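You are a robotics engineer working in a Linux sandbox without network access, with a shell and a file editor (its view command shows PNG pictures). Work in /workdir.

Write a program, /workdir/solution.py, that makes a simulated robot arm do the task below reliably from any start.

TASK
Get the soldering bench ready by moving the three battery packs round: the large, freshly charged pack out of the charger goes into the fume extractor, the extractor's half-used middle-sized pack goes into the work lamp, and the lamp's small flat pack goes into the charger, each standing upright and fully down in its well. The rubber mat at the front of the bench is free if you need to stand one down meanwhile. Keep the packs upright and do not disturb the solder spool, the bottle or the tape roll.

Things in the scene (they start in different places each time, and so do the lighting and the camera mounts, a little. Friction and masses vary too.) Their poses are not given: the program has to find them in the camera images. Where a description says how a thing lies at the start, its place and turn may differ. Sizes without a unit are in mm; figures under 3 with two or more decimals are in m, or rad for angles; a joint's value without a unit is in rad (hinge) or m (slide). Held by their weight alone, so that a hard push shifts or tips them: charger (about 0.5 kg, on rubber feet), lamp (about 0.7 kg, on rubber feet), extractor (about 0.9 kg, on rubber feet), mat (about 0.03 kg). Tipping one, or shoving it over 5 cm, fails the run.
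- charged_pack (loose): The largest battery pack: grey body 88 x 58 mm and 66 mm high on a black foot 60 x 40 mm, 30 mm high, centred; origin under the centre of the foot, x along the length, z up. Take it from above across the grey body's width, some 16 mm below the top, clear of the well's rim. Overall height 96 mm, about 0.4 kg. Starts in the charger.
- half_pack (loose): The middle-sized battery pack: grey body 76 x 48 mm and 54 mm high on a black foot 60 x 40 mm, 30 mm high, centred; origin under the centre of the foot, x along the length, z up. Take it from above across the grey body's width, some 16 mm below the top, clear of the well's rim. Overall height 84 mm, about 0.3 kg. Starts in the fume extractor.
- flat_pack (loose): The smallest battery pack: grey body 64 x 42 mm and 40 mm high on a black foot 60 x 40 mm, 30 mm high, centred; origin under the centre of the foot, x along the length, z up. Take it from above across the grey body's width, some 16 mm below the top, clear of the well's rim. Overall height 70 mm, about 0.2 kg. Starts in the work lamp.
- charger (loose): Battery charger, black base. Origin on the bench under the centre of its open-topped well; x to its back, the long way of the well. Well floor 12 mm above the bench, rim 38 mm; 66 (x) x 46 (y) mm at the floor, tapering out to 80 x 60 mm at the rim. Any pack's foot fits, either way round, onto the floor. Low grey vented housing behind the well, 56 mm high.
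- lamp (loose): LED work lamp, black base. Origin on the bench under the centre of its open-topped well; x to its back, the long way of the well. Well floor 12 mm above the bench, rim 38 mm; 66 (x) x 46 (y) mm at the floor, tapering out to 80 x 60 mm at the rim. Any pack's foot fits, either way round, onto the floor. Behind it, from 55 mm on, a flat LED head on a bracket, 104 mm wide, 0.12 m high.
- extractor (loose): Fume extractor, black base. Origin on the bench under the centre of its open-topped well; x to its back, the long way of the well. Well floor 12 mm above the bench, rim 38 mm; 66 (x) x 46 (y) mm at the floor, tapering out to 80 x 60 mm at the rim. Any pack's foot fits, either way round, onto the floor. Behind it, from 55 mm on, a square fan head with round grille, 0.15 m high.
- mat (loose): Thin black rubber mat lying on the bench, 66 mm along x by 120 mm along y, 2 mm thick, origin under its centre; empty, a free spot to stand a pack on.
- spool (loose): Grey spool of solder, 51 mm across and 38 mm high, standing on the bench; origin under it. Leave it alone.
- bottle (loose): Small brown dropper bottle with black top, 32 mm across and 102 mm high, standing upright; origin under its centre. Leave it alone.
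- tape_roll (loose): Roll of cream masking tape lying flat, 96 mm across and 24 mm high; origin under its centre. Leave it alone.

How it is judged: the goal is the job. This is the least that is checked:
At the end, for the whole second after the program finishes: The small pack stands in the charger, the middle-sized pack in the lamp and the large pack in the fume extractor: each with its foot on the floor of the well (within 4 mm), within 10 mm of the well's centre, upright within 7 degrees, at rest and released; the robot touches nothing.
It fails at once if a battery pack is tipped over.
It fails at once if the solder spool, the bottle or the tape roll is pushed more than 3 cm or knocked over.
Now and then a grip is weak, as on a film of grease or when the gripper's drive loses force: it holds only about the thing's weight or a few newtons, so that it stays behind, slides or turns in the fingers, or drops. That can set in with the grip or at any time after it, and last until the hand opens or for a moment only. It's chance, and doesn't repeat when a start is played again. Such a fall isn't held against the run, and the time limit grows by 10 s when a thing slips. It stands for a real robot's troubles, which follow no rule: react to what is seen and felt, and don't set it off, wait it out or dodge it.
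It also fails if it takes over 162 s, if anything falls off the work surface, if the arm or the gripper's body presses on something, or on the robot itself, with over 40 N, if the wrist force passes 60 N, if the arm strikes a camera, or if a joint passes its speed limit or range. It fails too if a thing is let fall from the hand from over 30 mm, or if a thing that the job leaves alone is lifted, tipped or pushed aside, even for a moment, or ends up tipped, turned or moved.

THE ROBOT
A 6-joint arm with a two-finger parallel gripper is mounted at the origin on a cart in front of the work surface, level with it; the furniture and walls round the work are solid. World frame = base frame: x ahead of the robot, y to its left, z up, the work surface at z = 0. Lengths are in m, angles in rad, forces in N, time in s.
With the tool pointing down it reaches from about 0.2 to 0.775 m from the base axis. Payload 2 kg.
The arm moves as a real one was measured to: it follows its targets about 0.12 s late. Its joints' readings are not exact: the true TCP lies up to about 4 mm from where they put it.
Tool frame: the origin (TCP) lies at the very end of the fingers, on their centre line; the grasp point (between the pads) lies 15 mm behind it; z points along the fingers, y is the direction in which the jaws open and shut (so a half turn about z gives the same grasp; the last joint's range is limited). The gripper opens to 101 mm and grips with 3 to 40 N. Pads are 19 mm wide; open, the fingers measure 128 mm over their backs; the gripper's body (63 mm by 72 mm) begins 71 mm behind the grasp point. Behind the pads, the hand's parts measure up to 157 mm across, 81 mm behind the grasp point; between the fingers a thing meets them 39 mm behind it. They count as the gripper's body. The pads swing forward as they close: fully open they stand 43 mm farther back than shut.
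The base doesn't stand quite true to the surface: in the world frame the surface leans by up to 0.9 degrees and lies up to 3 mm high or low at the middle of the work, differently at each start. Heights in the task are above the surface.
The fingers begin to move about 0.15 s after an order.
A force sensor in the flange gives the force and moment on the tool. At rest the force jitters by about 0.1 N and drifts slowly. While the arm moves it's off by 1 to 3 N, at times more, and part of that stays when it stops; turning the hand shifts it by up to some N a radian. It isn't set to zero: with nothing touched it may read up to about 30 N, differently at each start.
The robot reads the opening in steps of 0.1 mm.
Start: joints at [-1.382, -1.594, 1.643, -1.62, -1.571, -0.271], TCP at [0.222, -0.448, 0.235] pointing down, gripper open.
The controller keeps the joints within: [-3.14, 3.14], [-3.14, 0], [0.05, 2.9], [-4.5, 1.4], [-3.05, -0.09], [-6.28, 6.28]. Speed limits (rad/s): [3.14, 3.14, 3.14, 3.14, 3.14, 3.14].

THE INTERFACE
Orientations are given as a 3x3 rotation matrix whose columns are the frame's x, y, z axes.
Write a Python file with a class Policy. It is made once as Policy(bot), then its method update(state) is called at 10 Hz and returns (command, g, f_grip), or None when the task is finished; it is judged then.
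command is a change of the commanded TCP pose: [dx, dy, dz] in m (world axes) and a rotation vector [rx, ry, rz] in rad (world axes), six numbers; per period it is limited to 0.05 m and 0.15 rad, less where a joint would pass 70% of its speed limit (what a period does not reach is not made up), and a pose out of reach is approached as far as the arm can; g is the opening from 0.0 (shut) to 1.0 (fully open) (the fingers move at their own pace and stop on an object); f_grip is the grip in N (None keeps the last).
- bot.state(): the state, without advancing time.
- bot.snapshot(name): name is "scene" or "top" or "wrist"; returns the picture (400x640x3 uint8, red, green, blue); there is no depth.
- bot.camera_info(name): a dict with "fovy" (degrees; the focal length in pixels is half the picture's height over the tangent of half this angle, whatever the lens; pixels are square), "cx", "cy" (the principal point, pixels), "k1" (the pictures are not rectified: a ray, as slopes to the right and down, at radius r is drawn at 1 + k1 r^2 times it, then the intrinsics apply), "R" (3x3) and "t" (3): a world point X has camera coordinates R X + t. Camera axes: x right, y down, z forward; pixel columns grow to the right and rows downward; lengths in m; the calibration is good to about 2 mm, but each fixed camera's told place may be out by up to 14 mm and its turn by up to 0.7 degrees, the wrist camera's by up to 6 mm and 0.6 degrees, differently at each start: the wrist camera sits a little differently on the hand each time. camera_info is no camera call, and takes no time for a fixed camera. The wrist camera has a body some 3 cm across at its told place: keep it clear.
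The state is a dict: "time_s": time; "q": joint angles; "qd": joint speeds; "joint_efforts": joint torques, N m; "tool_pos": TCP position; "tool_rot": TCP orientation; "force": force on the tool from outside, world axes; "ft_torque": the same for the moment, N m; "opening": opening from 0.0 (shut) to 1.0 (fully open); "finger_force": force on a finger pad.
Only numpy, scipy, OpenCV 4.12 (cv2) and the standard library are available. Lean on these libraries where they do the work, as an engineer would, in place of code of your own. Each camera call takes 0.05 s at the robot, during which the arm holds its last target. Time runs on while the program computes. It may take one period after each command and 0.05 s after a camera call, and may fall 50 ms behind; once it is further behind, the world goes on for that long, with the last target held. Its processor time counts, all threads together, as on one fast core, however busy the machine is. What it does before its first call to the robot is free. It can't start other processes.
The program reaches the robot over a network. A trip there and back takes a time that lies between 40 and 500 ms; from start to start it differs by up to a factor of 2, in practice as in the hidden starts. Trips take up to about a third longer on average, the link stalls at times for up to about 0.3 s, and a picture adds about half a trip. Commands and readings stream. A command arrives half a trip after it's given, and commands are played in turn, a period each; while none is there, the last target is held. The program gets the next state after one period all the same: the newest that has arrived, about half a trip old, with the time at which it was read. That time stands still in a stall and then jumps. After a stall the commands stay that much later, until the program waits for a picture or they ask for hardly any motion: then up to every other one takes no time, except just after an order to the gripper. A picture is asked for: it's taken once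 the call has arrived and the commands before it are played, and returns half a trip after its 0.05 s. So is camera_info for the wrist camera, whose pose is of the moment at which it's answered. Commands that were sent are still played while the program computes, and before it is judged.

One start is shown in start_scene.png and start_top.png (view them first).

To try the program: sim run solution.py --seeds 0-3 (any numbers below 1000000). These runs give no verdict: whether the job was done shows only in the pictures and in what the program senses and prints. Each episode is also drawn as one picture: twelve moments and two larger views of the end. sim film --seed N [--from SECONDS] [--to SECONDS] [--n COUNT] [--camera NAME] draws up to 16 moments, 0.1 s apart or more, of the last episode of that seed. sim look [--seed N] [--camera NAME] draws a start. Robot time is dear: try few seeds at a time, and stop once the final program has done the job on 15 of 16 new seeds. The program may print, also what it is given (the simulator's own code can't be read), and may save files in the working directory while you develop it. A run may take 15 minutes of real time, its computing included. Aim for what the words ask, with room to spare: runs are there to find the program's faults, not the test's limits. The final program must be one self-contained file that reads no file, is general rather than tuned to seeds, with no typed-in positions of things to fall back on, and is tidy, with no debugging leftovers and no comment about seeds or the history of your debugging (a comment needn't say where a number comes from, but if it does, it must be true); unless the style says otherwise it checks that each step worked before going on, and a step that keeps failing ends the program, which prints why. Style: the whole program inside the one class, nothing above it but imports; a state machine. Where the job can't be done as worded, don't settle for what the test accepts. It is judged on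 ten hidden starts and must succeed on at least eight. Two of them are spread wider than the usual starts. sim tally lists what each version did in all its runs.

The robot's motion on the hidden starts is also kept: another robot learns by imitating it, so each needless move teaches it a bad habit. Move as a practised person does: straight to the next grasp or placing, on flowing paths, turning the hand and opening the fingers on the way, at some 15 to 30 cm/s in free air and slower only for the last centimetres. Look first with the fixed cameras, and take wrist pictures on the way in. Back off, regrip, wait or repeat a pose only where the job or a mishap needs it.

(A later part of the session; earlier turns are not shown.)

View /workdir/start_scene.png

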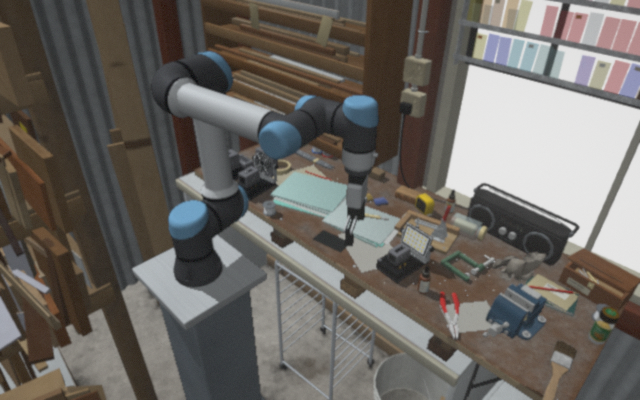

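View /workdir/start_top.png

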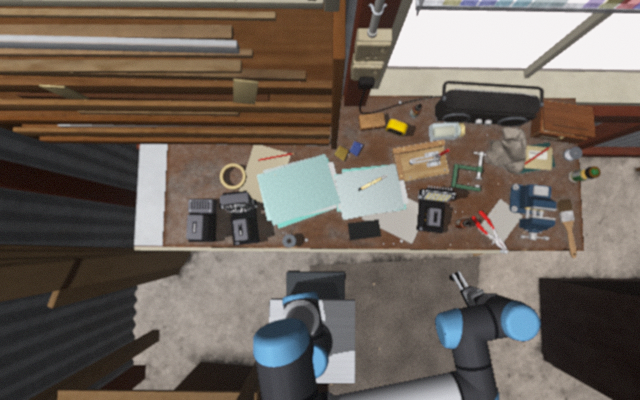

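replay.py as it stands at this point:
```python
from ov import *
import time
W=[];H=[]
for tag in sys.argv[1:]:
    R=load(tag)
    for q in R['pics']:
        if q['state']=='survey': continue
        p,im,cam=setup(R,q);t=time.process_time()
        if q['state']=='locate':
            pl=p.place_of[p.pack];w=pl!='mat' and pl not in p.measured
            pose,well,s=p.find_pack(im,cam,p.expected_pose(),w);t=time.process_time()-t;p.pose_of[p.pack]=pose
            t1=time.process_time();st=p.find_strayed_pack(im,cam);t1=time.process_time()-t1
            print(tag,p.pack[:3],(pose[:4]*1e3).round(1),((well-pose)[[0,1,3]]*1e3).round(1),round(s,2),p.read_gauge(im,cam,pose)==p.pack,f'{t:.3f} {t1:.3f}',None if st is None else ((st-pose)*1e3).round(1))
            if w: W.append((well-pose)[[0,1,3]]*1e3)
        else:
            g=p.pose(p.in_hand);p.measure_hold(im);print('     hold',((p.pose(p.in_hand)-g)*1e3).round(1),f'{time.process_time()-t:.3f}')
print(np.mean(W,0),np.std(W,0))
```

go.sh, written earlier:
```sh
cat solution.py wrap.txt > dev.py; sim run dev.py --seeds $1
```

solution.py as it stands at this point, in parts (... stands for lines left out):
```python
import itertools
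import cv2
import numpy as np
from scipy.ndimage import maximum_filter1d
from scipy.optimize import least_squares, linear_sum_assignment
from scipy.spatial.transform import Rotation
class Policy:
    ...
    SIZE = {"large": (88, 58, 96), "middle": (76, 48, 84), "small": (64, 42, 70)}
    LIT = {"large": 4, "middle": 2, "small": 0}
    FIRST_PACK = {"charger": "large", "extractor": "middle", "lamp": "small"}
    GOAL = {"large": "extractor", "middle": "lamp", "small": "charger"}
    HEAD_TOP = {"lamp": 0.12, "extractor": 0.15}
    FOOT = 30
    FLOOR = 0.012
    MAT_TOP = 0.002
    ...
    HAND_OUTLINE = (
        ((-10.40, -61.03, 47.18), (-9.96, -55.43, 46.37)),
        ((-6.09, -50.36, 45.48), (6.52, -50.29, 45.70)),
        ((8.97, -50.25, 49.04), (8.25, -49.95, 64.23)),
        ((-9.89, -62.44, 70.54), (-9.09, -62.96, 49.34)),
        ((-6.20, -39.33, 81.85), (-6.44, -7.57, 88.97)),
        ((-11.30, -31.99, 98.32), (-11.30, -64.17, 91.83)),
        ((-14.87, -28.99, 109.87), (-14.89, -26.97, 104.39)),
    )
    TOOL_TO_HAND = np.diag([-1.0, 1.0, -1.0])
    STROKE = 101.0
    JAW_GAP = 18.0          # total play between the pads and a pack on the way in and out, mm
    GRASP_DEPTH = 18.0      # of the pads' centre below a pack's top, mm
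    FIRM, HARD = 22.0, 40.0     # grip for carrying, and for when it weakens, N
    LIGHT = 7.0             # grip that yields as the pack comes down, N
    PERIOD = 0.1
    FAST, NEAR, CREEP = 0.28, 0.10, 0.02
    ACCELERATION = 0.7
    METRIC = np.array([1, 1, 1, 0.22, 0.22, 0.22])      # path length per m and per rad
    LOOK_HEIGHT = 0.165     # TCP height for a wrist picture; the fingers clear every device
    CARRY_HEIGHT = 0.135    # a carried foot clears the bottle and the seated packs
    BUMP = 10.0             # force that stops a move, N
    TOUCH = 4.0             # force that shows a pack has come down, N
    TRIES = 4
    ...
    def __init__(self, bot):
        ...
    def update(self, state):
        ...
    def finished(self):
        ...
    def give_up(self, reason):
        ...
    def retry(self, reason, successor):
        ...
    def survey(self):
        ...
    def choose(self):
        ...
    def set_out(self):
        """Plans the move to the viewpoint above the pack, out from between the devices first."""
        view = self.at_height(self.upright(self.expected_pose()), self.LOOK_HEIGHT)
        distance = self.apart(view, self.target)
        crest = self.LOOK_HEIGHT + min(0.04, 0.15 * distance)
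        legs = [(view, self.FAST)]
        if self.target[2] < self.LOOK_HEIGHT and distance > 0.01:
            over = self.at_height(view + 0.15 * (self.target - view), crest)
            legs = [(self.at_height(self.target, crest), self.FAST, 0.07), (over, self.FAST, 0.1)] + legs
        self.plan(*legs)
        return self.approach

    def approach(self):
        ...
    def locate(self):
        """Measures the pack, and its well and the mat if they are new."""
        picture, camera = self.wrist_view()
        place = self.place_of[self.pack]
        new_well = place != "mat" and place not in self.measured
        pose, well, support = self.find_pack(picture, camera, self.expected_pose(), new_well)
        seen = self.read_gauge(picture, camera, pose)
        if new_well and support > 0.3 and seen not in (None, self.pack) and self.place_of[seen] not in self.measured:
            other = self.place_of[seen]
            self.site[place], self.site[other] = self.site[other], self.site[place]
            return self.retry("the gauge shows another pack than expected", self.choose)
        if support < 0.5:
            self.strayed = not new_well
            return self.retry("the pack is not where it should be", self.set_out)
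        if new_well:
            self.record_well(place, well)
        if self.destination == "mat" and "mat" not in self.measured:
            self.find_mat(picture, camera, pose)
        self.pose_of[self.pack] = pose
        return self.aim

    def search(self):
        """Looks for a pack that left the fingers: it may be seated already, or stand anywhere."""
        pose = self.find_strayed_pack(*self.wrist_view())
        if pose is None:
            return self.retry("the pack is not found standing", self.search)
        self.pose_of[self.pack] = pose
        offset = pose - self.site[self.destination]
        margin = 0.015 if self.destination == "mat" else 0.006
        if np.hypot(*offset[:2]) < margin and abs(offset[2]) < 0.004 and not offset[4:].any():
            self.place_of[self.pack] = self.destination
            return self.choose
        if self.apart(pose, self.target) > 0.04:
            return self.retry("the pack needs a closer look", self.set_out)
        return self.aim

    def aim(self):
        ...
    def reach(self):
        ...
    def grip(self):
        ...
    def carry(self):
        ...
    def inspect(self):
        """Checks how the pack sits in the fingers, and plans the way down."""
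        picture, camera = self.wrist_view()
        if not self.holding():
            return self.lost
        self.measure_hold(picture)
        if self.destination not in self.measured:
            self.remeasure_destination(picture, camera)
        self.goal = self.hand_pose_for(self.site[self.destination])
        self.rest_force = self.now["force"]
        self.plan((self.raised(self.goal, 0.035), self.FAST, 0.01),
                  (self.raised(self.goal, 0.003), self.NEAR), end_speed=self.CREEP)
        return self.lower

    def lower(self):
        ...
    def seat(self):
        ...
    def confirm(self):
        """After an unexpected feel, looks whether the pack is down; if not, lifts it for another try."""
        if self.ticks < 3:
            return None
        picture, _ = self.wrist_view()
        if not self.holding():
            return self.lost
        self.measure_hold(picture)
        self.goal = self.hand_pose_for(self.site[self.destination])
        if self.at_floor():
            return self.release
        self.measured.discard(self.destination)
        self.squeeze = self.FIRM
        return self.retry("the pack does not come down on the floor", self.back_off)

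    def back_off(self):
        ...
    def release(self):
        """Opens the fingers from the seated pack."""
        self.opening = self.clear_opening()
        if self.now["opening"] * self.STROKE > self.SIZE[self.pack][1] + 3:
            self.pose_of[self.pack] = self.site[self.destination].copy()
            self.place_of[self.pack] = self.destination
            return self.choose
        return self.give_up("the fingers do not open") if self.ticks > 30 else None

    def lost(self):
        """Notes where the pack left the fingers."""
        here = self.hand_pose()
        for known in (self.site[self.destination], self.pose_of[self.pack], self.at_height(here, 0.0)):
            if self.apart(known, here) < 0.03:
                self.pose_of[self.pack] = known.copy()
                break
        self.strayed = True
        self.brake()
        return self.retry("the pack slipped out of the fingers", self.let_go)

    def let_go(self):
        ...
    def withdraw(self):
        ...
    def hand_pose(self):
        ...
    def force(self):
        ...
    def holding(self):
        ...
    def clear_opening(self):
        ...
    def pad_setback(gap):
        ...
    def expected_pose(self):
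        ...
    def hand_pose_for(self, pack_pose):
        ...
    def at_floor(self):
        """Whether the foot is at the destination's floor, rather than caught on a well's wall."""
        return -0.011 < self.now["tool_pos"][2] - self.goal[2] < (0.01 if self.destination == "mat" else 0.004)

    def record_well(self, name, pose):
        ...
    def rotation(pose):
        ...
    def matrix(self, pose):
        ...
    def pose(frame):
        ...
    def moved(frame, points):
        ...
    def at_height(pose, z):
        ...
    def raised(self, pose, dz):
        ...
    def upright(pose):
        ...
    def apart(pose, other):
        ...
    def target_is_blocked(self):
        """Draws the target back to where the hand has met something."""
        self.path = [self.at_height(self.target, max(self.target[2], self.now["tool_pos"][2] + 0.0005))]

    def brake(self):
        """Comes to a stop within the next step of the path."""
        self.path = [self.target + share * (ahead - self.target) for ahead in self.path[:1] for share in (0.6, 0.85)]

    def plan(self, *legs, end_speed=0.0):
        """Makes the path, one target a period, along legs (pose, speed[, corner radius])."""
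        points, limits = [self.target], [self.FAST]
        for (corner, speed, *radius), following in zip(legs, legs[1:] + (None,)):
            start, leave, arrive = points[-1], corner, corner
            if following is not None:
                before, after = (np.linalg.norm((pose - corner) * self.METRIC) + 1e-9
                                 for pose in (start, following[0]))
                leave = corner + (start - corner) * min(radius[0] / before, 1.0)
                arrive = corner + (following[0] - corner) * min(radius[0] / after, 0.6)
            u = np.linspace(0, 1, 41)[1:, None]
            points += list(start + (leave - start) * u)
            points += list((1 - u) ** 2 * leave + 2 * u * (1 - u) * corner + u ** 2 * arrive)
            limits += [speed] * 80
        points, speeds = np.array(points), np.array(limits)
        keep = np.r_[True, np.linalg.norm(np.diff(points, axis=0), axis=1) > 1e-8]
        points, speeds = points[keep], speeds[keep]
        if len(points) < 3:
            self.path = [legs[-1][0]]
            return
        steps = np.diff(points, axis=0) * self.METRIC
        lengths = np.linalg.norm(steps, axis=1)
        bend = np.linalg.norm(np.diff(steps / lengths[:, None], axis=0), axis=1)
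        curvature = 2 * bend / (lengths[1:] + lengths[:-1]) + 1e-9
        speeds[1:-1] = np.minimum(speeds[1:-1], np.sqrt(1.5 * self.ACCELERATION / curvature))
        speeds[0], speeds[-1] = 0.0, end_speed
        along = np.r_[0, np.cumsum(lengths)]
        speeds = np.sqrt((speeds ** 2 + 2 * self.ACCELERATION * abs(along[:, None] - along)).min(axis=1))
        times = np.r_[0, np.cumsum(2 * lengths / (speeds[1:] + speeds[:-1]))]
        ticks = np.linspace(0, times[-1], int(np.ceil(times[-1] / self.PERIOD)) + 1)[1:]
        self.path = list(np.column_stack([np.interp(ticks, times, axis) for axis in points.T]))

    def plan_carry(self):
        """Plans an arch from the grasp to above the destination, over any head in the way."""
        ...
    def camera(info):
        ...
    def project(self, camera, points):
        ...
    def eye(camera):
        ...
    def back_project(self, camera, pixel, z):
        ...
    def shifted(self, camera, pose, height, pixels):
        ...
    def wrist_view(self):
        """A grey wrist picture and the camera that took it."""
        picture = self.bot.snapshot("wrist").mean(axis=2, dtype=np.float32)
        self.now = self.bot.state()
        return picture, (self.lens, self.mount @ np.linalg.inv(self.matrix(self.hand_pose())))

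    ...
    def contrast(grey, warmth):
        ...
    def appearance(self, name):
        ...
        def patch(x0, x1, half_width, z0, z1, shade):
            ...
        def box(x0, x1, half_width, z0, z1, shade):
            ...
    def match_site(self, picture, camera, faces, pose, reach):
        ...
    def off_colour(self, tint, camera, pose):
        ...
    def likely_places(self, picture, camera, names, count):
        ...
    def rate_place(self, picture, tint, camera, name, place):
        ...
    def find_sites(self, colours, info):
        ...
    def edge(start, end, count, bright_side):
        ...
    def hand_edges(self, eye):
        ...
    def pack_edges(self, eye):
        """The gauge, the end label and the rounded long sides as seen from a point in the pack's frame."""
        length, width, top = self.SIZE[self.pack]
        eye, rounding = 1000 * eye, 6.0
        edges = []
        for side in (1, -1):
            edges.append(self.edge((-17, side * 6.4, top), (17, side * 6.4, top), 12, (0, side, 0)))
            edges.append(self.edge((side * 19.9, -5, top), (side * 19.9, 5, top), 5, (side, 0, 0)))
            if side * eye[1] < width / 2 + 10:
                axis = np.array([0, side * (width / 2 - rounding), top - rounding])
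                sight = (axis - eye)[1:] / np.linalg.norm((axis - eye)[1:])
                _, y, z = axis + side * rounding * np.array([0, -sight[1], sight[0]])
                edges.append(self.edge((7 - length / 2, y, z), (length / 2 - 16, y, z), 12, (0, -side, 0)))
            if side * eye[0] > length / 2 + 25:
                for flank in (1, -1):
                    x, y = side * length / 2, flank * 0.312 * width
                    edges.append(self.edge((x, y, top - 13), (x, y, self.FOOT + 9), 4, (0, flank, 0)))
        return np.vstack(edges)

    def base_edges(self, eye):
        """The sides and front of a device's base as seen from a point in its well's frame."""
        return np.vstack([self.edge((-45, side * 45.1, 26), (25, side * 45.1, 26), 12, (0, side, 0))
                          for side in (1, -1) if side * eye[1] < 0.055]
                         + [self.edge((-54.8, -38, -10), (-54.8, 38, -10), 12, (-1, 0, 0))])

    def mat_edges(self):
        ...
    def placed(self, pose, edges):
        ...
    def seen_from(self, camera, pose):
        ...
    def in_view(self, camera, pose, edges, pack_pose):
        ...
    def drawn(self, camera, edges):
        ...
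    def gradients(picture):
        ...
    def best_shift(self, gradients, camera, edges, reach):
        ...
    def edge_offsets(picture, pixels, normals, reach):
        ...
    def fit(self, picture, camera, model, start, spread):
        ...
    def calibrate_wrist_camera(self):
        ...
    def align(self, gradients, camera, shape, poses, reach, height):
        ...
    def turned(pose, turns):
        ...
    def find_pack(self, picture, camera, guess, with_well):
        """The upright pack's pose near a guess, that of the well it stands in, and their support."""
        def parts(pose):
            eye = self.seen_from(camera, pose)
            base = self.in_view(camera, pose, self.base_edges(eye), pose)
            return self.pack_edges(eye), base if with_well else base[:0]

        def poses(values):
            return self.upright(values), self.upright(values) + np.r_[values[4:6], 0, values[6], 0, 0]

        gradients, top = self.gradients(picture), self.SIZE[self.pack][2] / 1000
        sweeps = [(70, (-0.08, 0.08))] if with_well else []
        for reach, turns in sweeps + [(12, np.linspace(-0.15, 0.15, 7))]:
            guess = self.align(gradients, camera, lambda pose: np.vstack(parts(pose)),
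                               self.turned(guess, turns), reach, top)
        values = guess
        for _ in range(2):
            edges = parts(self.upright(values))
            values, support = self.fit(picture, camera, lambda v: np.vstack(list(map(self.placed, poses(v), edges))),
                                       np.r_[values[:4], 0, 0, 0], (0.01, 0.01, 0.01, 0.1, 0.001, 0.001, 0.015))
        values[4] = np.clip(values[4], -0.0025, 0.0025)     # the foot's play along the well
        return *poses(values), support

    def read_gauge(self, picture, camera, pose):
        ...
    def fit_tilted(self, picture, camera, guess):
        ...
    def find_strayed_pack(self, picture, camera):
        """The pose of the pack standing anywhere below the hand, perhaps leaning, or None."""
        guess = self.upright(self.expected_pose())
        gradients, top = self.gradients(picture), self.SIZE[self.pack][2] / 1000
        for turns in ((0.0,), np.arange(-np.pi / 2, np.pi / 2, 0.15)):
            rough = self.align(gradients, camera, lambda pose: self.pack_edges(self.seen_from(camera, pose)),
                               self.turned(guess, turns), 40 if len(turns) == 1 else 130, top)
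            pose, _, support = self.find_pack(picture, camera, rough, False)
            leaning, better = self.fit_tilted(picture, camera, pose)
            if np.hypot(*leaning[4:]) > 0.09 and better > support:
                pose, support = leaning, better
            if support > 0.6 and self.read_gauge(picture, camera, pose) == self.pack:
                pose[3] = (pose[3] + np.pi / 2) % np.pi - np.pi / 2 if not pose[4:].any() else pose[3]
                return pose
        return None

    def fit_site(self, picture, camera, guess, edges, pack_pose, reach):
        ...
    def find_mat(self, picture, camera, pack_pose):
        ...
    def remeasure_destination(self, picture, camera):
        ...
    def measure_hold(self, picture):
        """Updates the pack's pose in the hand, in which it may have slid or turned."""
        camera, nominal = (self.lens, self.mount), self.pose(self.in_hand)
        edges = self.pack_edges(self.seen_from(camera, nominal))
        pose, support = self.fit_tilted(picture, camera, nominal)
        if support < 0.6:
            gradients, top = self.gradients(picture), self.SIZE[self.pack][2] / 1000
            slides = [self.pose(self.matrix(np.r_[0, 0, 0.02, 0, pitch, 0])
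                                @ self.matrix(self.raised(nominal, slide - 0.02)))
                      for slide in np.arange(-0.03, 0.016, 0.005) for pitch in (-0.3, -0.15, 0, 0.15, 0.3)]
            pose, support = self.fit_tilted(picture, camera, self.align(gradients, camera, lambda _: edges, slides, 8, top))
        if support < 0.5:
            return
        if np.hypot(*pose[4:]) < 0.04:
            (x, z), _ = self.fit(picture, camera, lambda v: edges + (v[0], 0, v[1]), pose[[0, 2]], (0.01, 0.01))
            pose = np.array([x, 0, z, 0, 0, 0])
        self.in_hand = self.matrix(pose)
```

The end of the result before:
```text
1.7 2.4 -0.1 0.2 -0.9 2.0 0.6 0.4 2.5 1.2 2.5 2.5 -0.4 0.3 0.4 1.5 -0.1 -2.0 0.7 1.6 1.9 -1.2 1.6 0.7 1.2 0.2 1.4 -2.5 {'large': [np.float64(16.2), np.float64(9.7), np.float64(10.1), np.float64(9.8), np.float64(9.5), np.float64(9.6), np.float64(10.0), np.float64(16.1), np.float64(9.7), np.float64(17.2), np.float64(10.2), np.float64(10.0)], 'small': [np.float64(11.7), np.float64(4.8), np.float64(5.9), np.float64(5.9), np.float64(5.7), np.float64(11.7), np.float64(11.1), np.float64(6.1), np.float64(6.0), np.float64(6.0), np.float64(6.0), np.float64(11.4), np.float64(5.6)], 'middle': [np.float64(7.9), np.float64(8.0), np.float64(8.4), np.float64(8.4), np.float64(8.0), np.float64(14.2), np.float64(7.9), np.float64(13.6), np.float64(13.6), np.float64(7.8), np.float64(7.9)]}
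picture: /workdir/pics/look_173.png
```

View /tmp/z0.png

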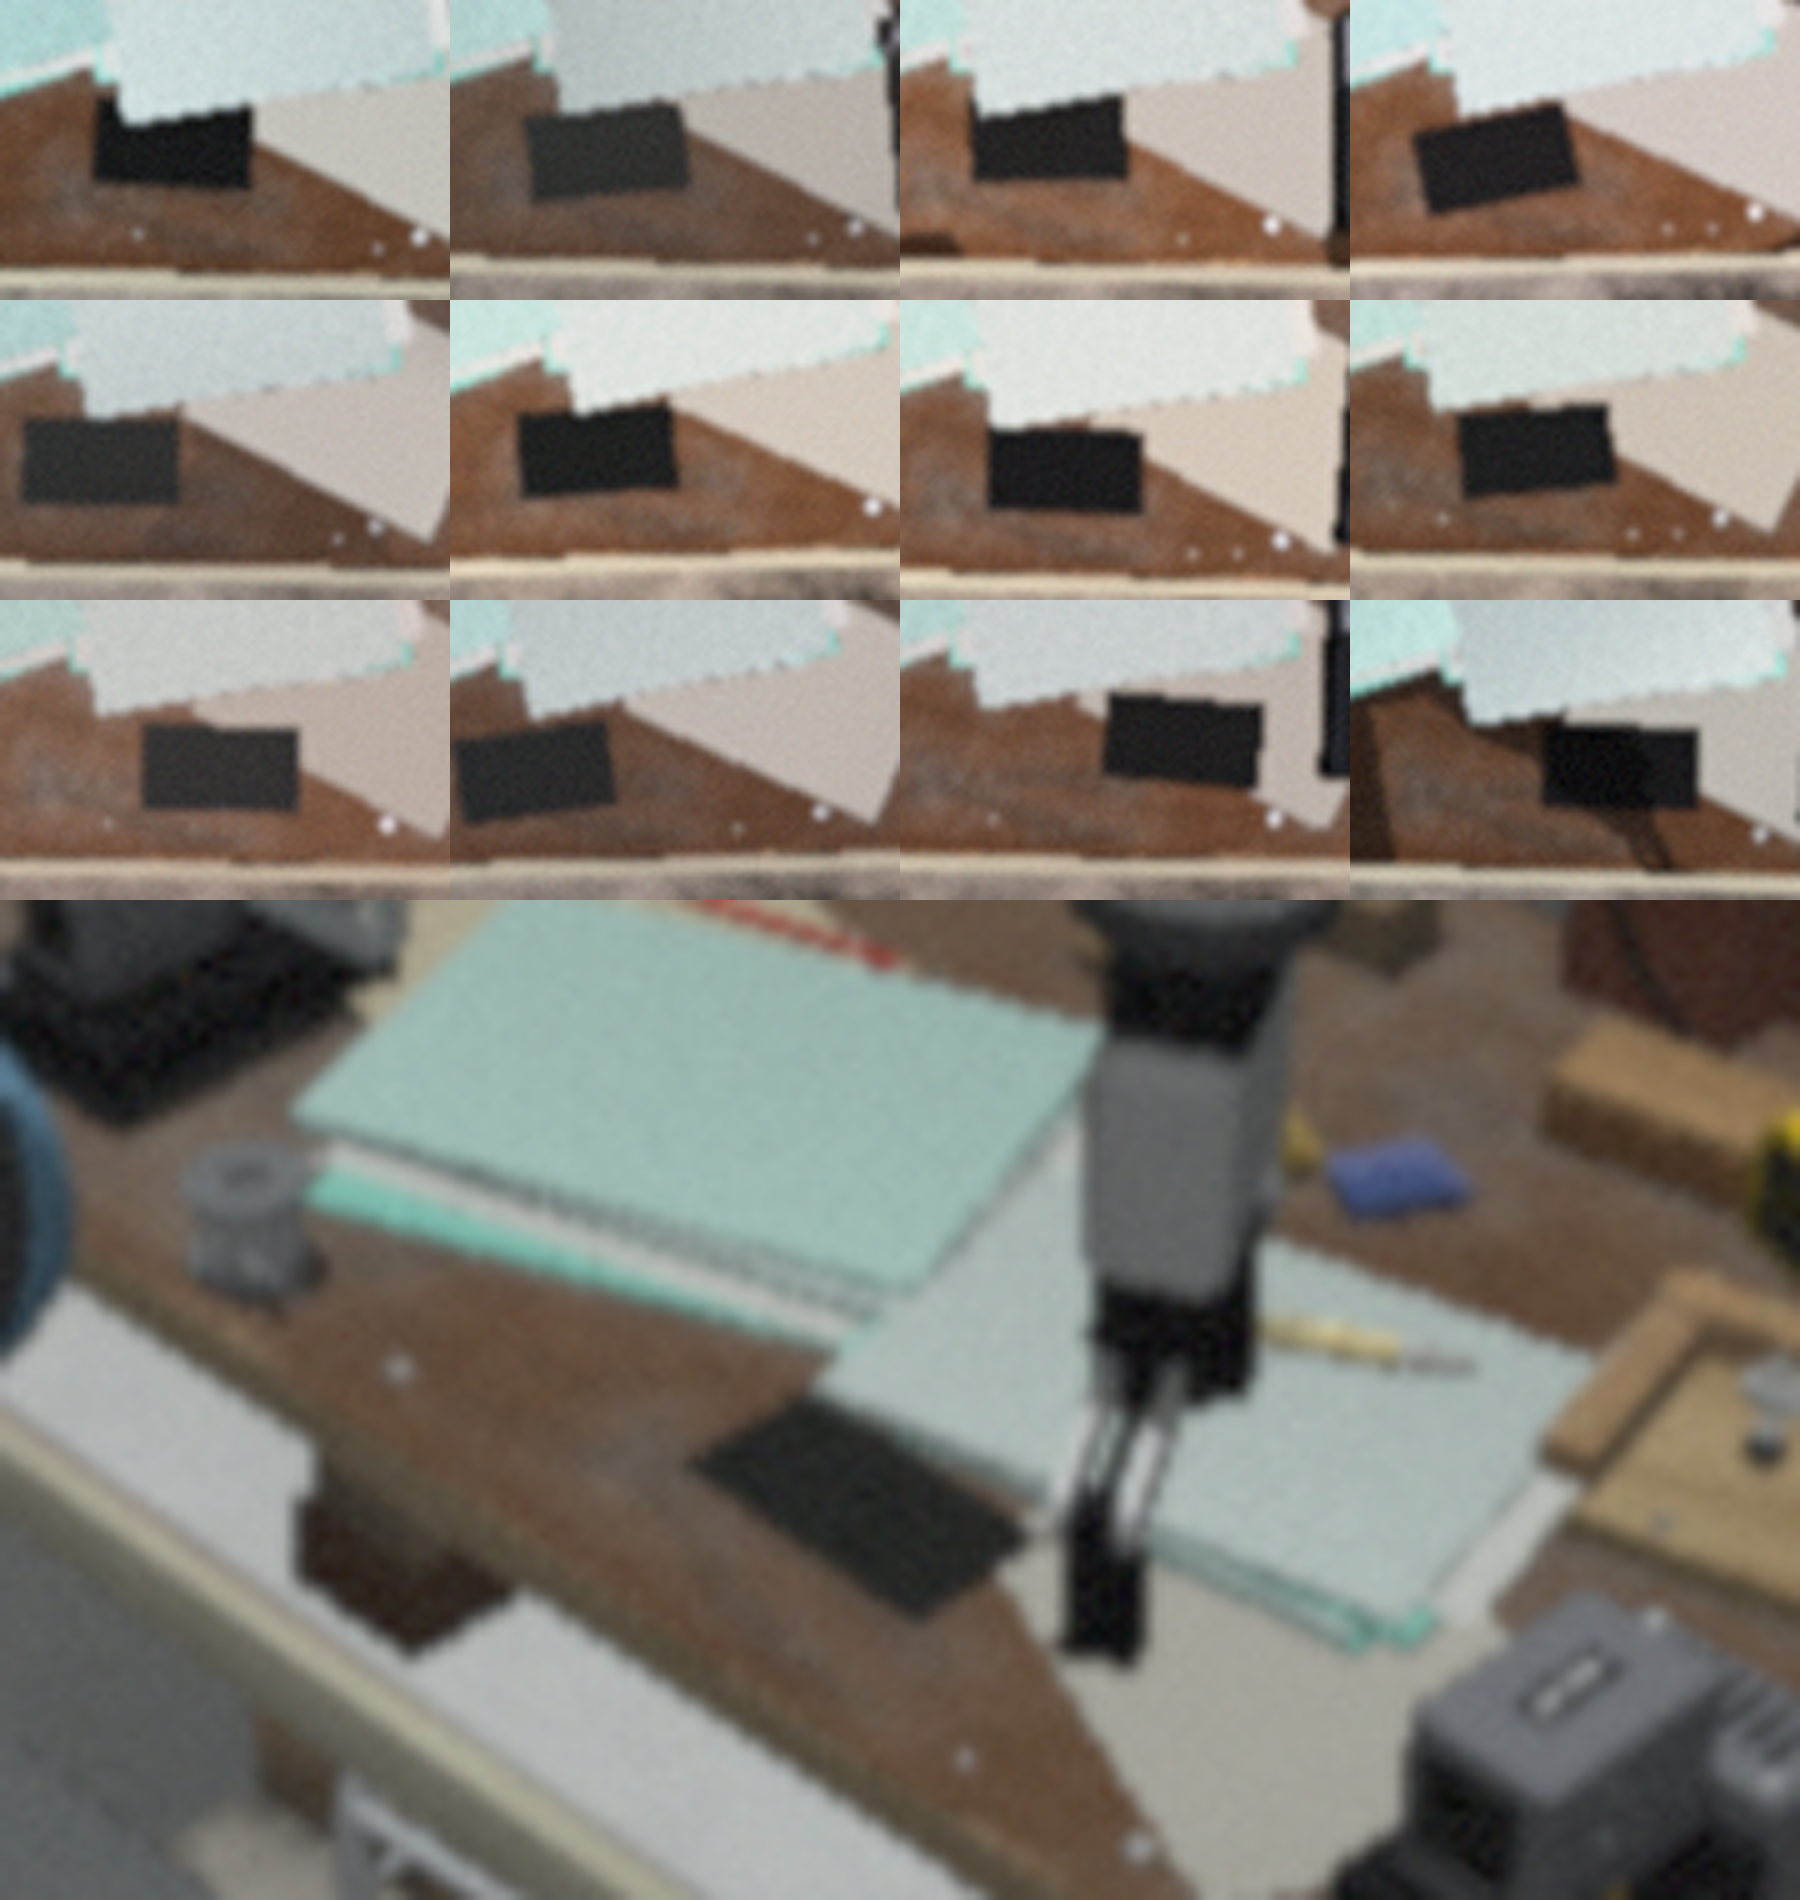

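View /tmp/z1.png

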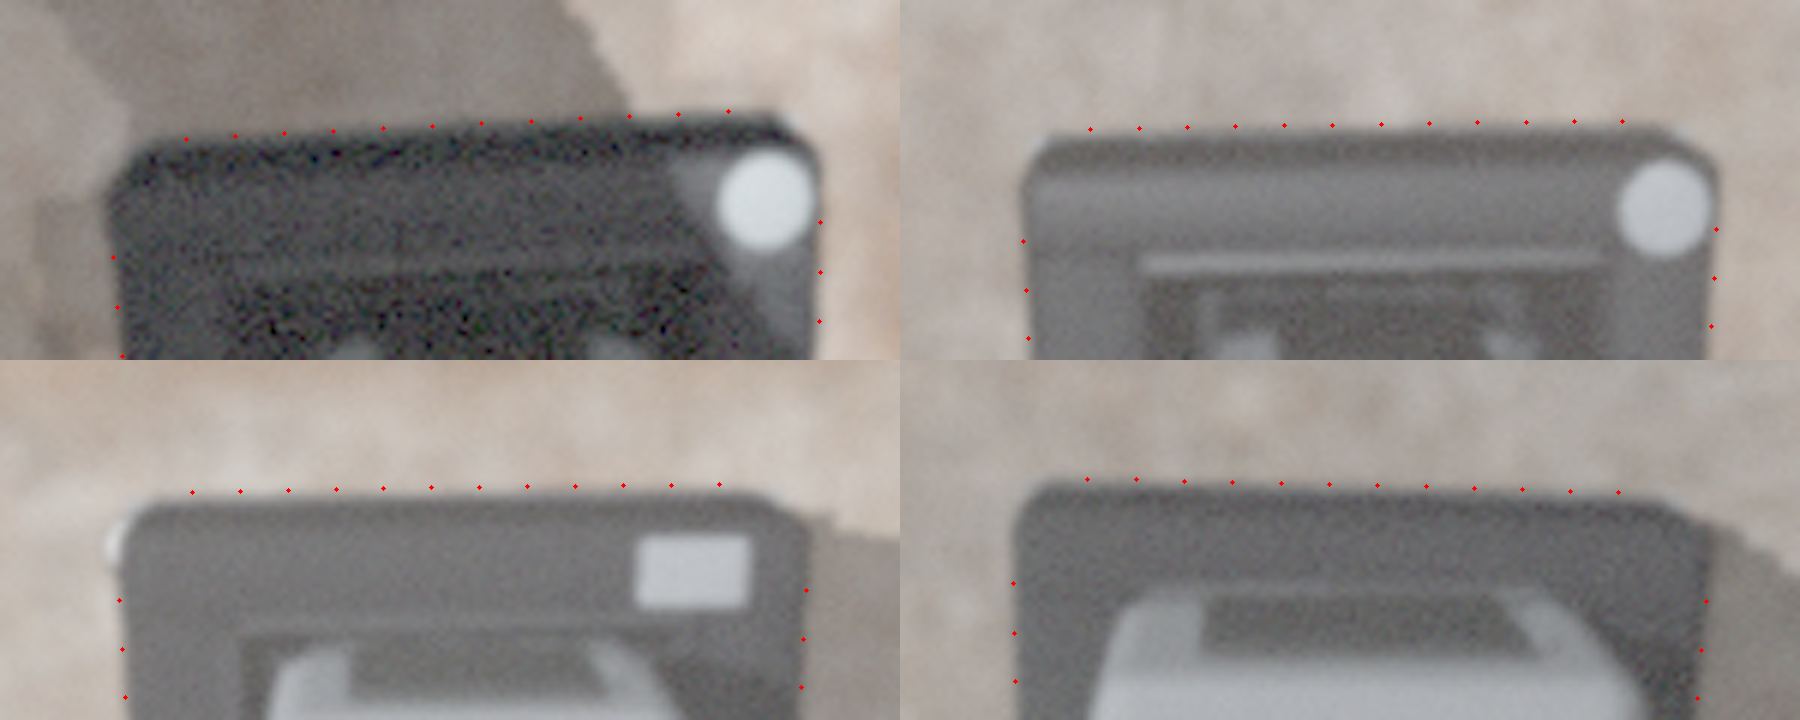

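```bash
cd /workdir; python3 - <<'E'
s=open('solution.py').read()
def rep(a,b):
    global s
    assert a in s,a
    s=s.replace(a,b)
rep("def plan(self, *legs, end_speed=0.0):","def plan(self, *legs, end_speed=0.0, settle=False):")
rep("for axis in points.T]))\n","for axis in points.T]))\n        if settle:\n            self.path.append(self.path[-1])\n")
rep("        self.plan(*legs)\n","        self.plan(*legs, settle=True)\n")
rep('''        return picture, (self.lens, self.mount @ np.linalg.inv(self.matrix(self.hand_pose())))''',
'''        # The picture is a little older than the state, so the hand was farther from its target.
        pose = self.target + 3 * (self.hand_pose() - self.target)
        return picture, (self.lens, self.mount @ np.linalg.inv(self.matrix(pose)))''')
rep('''            edges.append(self.edge((side * 19.9, -5, top), (side * 19.9, 5, top), 5, (side, 0, 0)))
''','''            edges.append(self.edge((side * 19.9, -4.7, top), (side * 19.9, 4.7, top), 7, (side, 0, 0))[[0, 1, 5, 6]])
''')
rep('''                for flank in (1, -1):
                    x, y = side * length / 2, flank * 0.312 * width
                    edges.append(self.edge((x, y, top - 13), (x, y, self.FOOT + 9), 4, (0, flank, 0)))
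''','''                x, y, margin = side * length / 2, 0.312 * width, 0.15 * (top - self.FOOT)
                edges.append(self.edge((x, 2 - y, top - margin), (x, y - 2, top - margin), 12, (0, 0, 1)))
                edges += [self.edge((x, flank * y, top - margin - 5), (x, flank * y, self.FOOT + margin + 3), 4,
                                    (0, flank, 0)) for flank in (1, -1)]
''')
rep("(-54.8, -38, -10), (-54.8, 38, -10)","(-54.3, -38, -10), (-54.3, 38, -10)")
rep("sweeps + [(12, np","sweeps + [(12 if with_well else 35, np")
rep("        if support < 0.5:\n            self.strayed","        if support < 0.62:\n            self.strayed")
rep("        if support < 0.6:\n            gradients","        if support < 0.7:\n            gradients")
rep("lambda _: edges, slides, 8, top)","lambda _: edges, slides, 25, top)")
rep("        if support < 0.5:\n            return\n","        if support < 0.55:\n            return\n")
rep('''        return -0.011 < self.now["tool_pos"][2] - self.goal[2] < (0.01 if self.destination == "mat" else 0.004)
''','''        error = self.hand_pose() - self.goal
        return -0.011 < error[2] < (0.008 if self.destination == "mat" else 0.004) and np.hypot(*error[4:]) < 0.08

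    def spot(self):
        """Where the pack is to stand. On the mat that is lengthwise and forward, clear of what lies behind."""
        site = self.site[self.destination]
        if self.destination != "mat":
            return site.copy()
        return self.pose(self.matrix(site) @ self.matrix(np.array([-0.007, 0, 0, np.pi / 2, 0, 0])))
''')
s=s.replace("self.hand_pose_for(self.site[self.destination])","self.hand_pose_for(self.spot())")
rep("= self.site[self.destination].copy()","= self.spot()")
rep("offset = pose - self.site[self.destination]","offset = pose - self.spot()")
rep("for known in (self.site[self.destination], ","for known in (self.spot(), ")
rep("                pose[3] = (pose[3] + np.pi / 2) % np.pi - np.pi / 2 if not pose[4:].any() else pose[3]\n","")
open('solution.py','w').write(s)
E
python3 replay.py 97209 79664 44761 12961 1489| cut -c1-150; sh go.sh 12,108,95,51 | grep -v drawn
```

```text
97209 lar [ 420.9 -419.6   10.6 -108.5] [ 0.1 -0.1  7.3] 0.79 True 0.041 0.041 [ 0.5  0.1 -2.4 -1.3  0.   0. ]
     hold [-4.4  0.6  1.2 18.5 46.7  5.5] 0.011
     hold [  20.5    1.7    9.5   25.3 -298.3   14.2] 0.096
     hold [-12.7   0.4  -5.7   5.   47.    4.6] 0.072
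97209 sma [ 515.8  419.2    6.7 -116.7] [-0.8 -2.4 27.6] 0.91 True 0.037 0.039 [ 0.1  0.  -0.4 -0.5  0.   0. ]
     hold [0. 0. 0. 0. 0. 0.] 0.090
     hold [   7.3    0.4   -2.1   -2.1 -120.7    3.2] 0.010
97209 mid [415.1 290.3   6.9  38.8] [ -1.    0.1 -10.5] 0.94 True 0.034 0.036 [ 0.4  0.1 -1.2  0.9  0.   0. ]
     hold [-0.  0.  2.  0.  0.  0.] 0.012
97209 lar [ 398.  -169.3   -2.2    0.1] [0. 0. 0.] 0.84 True 0.024 0.033 [ 0. -0. -0. -0.  0.  0.]
     hold [-10.9   4.    3.   -5.6 -46.5  45.3] 0.085
     hold [-28.2  -1.3  11.3  -1.1 294.5 -18.9] 0.013
     hold [-0.3  0.2  0.  -2.8  5.9  0.4] 0.009
79664 lar [ 419.7 -426.     4.3  -63.4] [ -0.5   1.  -21.4] 0.81 True 0.038 0.038 [ 0.4  0.1 -2.4  5.1  0.   0. ]
     hold [  2.    1.6   0.9  28.6 -61.6  16.3] 0.089
79664 sma [429.2 501.5  16.8  75.9] [ 2.   0.1 28.4] 0.99 True 0.039 0.038 [-0.1 -0.   0.5 -0.6  0.   0. ]
     hold [0.4 0.  0.9 0.  0.  0. ] 0.013
79664 mid [442.  288.7  14.4 -65.4] [-0.6  0.1 23.4] 0.92 True 0.038 0.037 [ 0.1  0.  -0.3 -0.3  0.   0. ]
     hold [0.5 0.  1.6 0.  0.  0. ] 0.013
79664 lar [ 395.1 -292.2   -4.5  -48.2] [0. 0. 0.] 0.7 True 0.026 0.039 [-0.  0.  0. -0.  0.  0.]
     hold [  0.9   4.1   2.5   4.1 -10.9  51.5] 0.010
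44761 lar [ 454.9 -392.7    8.2  -82. ] [-0.4 -0.9  4.1] 0.89 True 0.036 0.036 [ 0.3  0.1 -1.4  1.9  0.   0. ]
     hold [-2.5  0.   0.8  0.   0.   0. ] 0.012
44761 sma [ 449.3  430.2   12.2 -107.3] [ -1.4  -1.9 -10.2] 0.97 True 0.038 0.036 [0.  0.  0.  0.5 0.  0. ]
     hold [0.6 0.  1.5 0.  0.  0. ] 0.012
44761 mid [468.7 272.6  11.4  82.9] [ 1.5 -1.  16.7] 0.97 True 0.037 0.038 [ 0.1  0.  -0.3 -0.2  0.   0. ]
     hold [-0.1  0.   1.6  0.   0.   0. ] 0.012
44761 lar [ 433.5 -249.6   -2.1  162. ] [0. 0. 0.] 0.8 True 0.025 0.035 [-0. -0.  0.  0.  0.  0.]
     hold [ 0.5  4.1  2.6  0.2  0.7 49.4] 0.010
12961 sma [426.7 246.   15.9 -68.8] [ -1.7  -3.7 -10.4] 0.79 True 0.038 0.038 [ 1.1  0.2 -4.5 -4.   0.   0. ]
     hold [ -1.3  -3.3   3.8  -5.5   5.9 -63.4] 0.010
12961 mid [ 419.6 -488.5    4.7  -29.8] [-0.9  0.9 17.5] 0.83 True 0.036 0.037 [ 0.5  0.1 -2.1  0.6  0.   0. ]
     hold [   5.6    1.8    3.5   -0.3 -101.3   21.7] 0.009
12961 lar [543.4 429.6  13.  -18.3] [-1.6  0.3  0.7] 0.88 True 0.037 0.039 [ 0.3  0.  -0.8  0.3  0.   0. ]
     hold [  2.8  -0.3   4.4 -10.  -60.6  -2.4] 0.087
12961 sma [ 393.6 -344.9   -6.9 -186.3] [0. 0. 0.] 0.82 True 0.027 0.040 [ 0.  -0.  -0.  -0.1  0.   0. ]
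     hold [  4.5   0.3   3.2  -0.3 -90.8   3.4] 0.009
1489 sma [ 420.3 -415.9    5.   -70. ] [ -0.5   0.8 -11. ] 0.88 True 0.035 0.034 [-0.3 -0.1  1.3  0.7  0.   0. ]
     hold [-1.2  0.   3.   0.   0.   0. ] 0.011
1489 mid [410.8 280.    8.8  -8.6] [ 1.3 -0.6 27.5] 0.97 True 0.034 0.035 [-0.1 -0.   0.5 -0.6  0.   0. ]
     hold [  5.1   0.5   3.9  -4.5 -91.1   6.1] 0.009
1489 lar [458.5 409.3   9.3  39.7] [ 1.4 -1.  12.4] 0.9 True 0.034 0.034 [ 0.   0.  -0.2 -0.4  0.   0. ]
     hold [-0.   0.   0.7  0.   0.   0. ] 0.012
1489 sma [ 383.6 -171.1   -4.8   37.3] [0. 0. 0.] 0.97 True 0.024 0.034 [ 0.  0.  0. -0.  0.  0.]
     hold [-0.1 -0.   0.8 -0.   0.   0. ] 0.011
[-0.2133 -0.5537  6.8107] [ 1.1567  1.2696 16.0957]
seed 12: ran (42.72 s, 0.85 s of it while the program computed)
  peaks (forces smoothed over 0.04 s; joint_speed as a share of its limit): {'wrist_N': 16.69, 'joint_speed': 0.42}
  printed:
          pack [ 419.5 -419.8   11.2  -92.5] [-0.2 -0.1  5.2] 0.8
          site (array([ 420.4, -164.5,    0.9,   -2.1]), array([-1.9, -0.3, -0.3, -2.1]))
    8.7 release large->mat dz=1.9 F=[-1.5  4.2 11. ] hold [-6.3  1.2  1.1 11.9 65.8 10.7]
          pack [ 514.8  416.3    7.8 -113.3] [-0.9 -2.3 24. ] 0.93
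    19.7 confirm small->charger 
    Trying again: the pack does not come down on the floor (small pack)
          site (array([ 419.2, -420.1,   12.8,  -86.7]), array([ 0. , -0.3,  1.7,  0.6]))
    22.0 release small->charger dz=3.2 F=[-2.2  2.3  8.2] hold [-1.   0.4 -1.   3.1 18.3  4.9]
          pack [415.1 286.6   8.   36.6] [-1.1  0.1 -9.9] 0.94
    30.3 confirm middle->lamp 
    30.6 release middle->lamp dz=2.0 F=[0.4 0.3 0.4] hold [-0.7  0.  -4.3  0.   0.   0. ]
          pack [ 413.2 -156.7   -4.9 1563.9] [0. 0. 0.] 0.78
    40.4 release large->extractor dz=0.8 F=[-4.9 -1.9 18.4] hold [-3.7  0.   7.3  0.   0.   0. ]
    Done: all three packs are seated in their new wells.
    log 97209
seed 108: ran (41.15 s, 0.75 s of it while the program computed)
  peaks (forces smoothed over 0.04 s; joint_speed as a share of its limit): {'wrist_N': 15.09, 'joint_speed': 0.41}
  printed:
          pack [ 424.9 -450.6    7.1  -40.2] [ 2.5 -1.6  9.4] 0.87
          site (array([ 436.6, -147.2,    1.2,  -24.8]), array([ 2. ,  1.8,  4. , 35.2]))
    9.0 release large->mat dz=-1.1 F=[-9.3  1.3 16.8] hold [-0.8  0.   1.4  0.   0.   0. ]
          pack [478.5 460.3  15.7 109.4] [-1.5  1.3  8. ] 0.85
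    20.3 release small->charger dz=2.4 F=[-2.   1.1 12.1] hold [-0.7  0.  -0.1  0.   0.   0. ]
          pack [443.6 269.   14.4   1.5] [ 1.3 -0.6 28.3] 0.88
    29.0 release middle->lamp dz=2.5 F=[1.8 0.1 5.7] hold [  5.5   0.1   0.9  -2.1 -83.7   1.1]
          pack [ 426.2 -143.8  -10.  1557.3] [0. 0. 0.] 0.63
    38.8 release large->extractor dz=2.5 F=[-1.7 -1.1 11.6] hold [   5.5   -1.5   11.9  -15.8 -104.7  -17.3]
    Done: all three packs are seated in their new wells.
    log 94202
seed 95: ran (42.06 s, 0.78 s of it while the program computed)
  peaks (forces smoothed over 0.04 s; joint_speed as a share of its limit): {'wrist_N': 16.09, 'joint_speed': 0.4}
  printed:
          pack [ 412.7 -495.3   12.3  101.9] [  2.5   1.7 -11.1] 0.96
          site (array([ 408.1, -290.2,    0.2,  -48.3]), array([ 0.5, -1.8, -2.1, 11.7]))
    8.6 release small->mat dz=-0.2 F=[-5.7  3.5 18.5] hold [-0.3  0.  -0.9  0.   0.   0. ]
          pack [422.  464.7   6.8   6.6] [-0.3 -1.6 10.6] 0.78
    20.2 release middle->lamp dz=0.5 F=[-2.4 -0.5 11.1] hold [  2.8  -0.1  -0.1   3.2 -71.   -3.2]
          pack [496.3 316.4   7.  -17. ] [-2.5 -0.   2.8] 0.75
    29.2 release large->extractor dz=0.4 F=[ 1.  -1.2 12.3] hold [-5.9 -0.2  0.1  4.3 60.8 -3.4]
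          pack [ 401.  -285.6   -9.3 1531.9] [0. 0. 0.] 0.91
    39.7 release small->charger dz=3.8 F=[-4.  -1.1 11.4] hold [   2.9    0.2   11.1   -6.1 -113.8    2.2]
    Done: all three packs are seated in their new wells.
    log 71318
seed 51: ran (33.86 s, 1.51 s of it while the program computed)
  peaks (forces smoothed over 0.04 s; joint_speed as a share of its limit): {'wrist_N': 16.74, 'joint_speed': 0.43}
  printed:
          pack [ 424.1 -420.8   10.7   20.2] [-0.  -1.   3.3] 0.92
          site (array([ 432.7, -162.4,    0.4,   37.6]), array([  1.8,  -0.1,  -0.3, -82.4]))
    8.8 release large->mat dz=2.6 F=[-4.1 -1.7 14.5] hold [   9.9   -2.     2.3  -11.  -129.1  -21.2]
          pack [431.2 283.1   7.8  44.6] [ 0.8 -0.4 -9.5] 0.94
    18.5 release small->charger dz=1.3 F=[-3.   3.8 18.8] hold [ 0.4  0.  -1.2  0.   0.   0. ]
          pack [508.3 435.6   3.9 -84.3] [ -0.2  -1.  -25.4] 0.88
    27.5 release middle->lamp dz=0.8 F=[-2.6  0.5 14.1] hold [   6.6   -0.4    1.4   -3.9 -101.6   -6.7]
          pack [ 422.8 -167.9  -17.3 1636.2] [0. 0. 0.] 0.55
    Trying again: the pack is not where it should be (large pack)
          pack [ 423.1 -168.1  -12.1 1636.4] [0. 0. 0.] 0.62
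          pack [ 429.8 -228.7   42.3   38.3] [0. 0. 0.] 0.41
    Trying again: the pack is not found standing (large pack)
          pack [ 423.1 -168.2  -13.1 1634.6] [0. 0. 0.] 0.61
          pack [ 422.2 -229.2   47.4    6.5] [0. 0. 0.] 0.34
    Trying again: the pack is not found standing (large pack)
          pack [ 422.7 -167.4  -19.3 1642.2] [0. 0. 0.] 0.53
          pack [ 422.2 -229.2   44.5   31.2] [0. 0. 0.] 0.43
    Trying again: the pack is not found standing (large pack)
          pack [ 423.  -167.8  -13.8 1640.5] [0. 0. 0.] 0.57
          pack [ 429.7 -228.7   42.    38.7] [0. 0. 0.] 0.43
    Giving up: the pack is not found standing (large pack), 4 times
    log 66170
4 run
```

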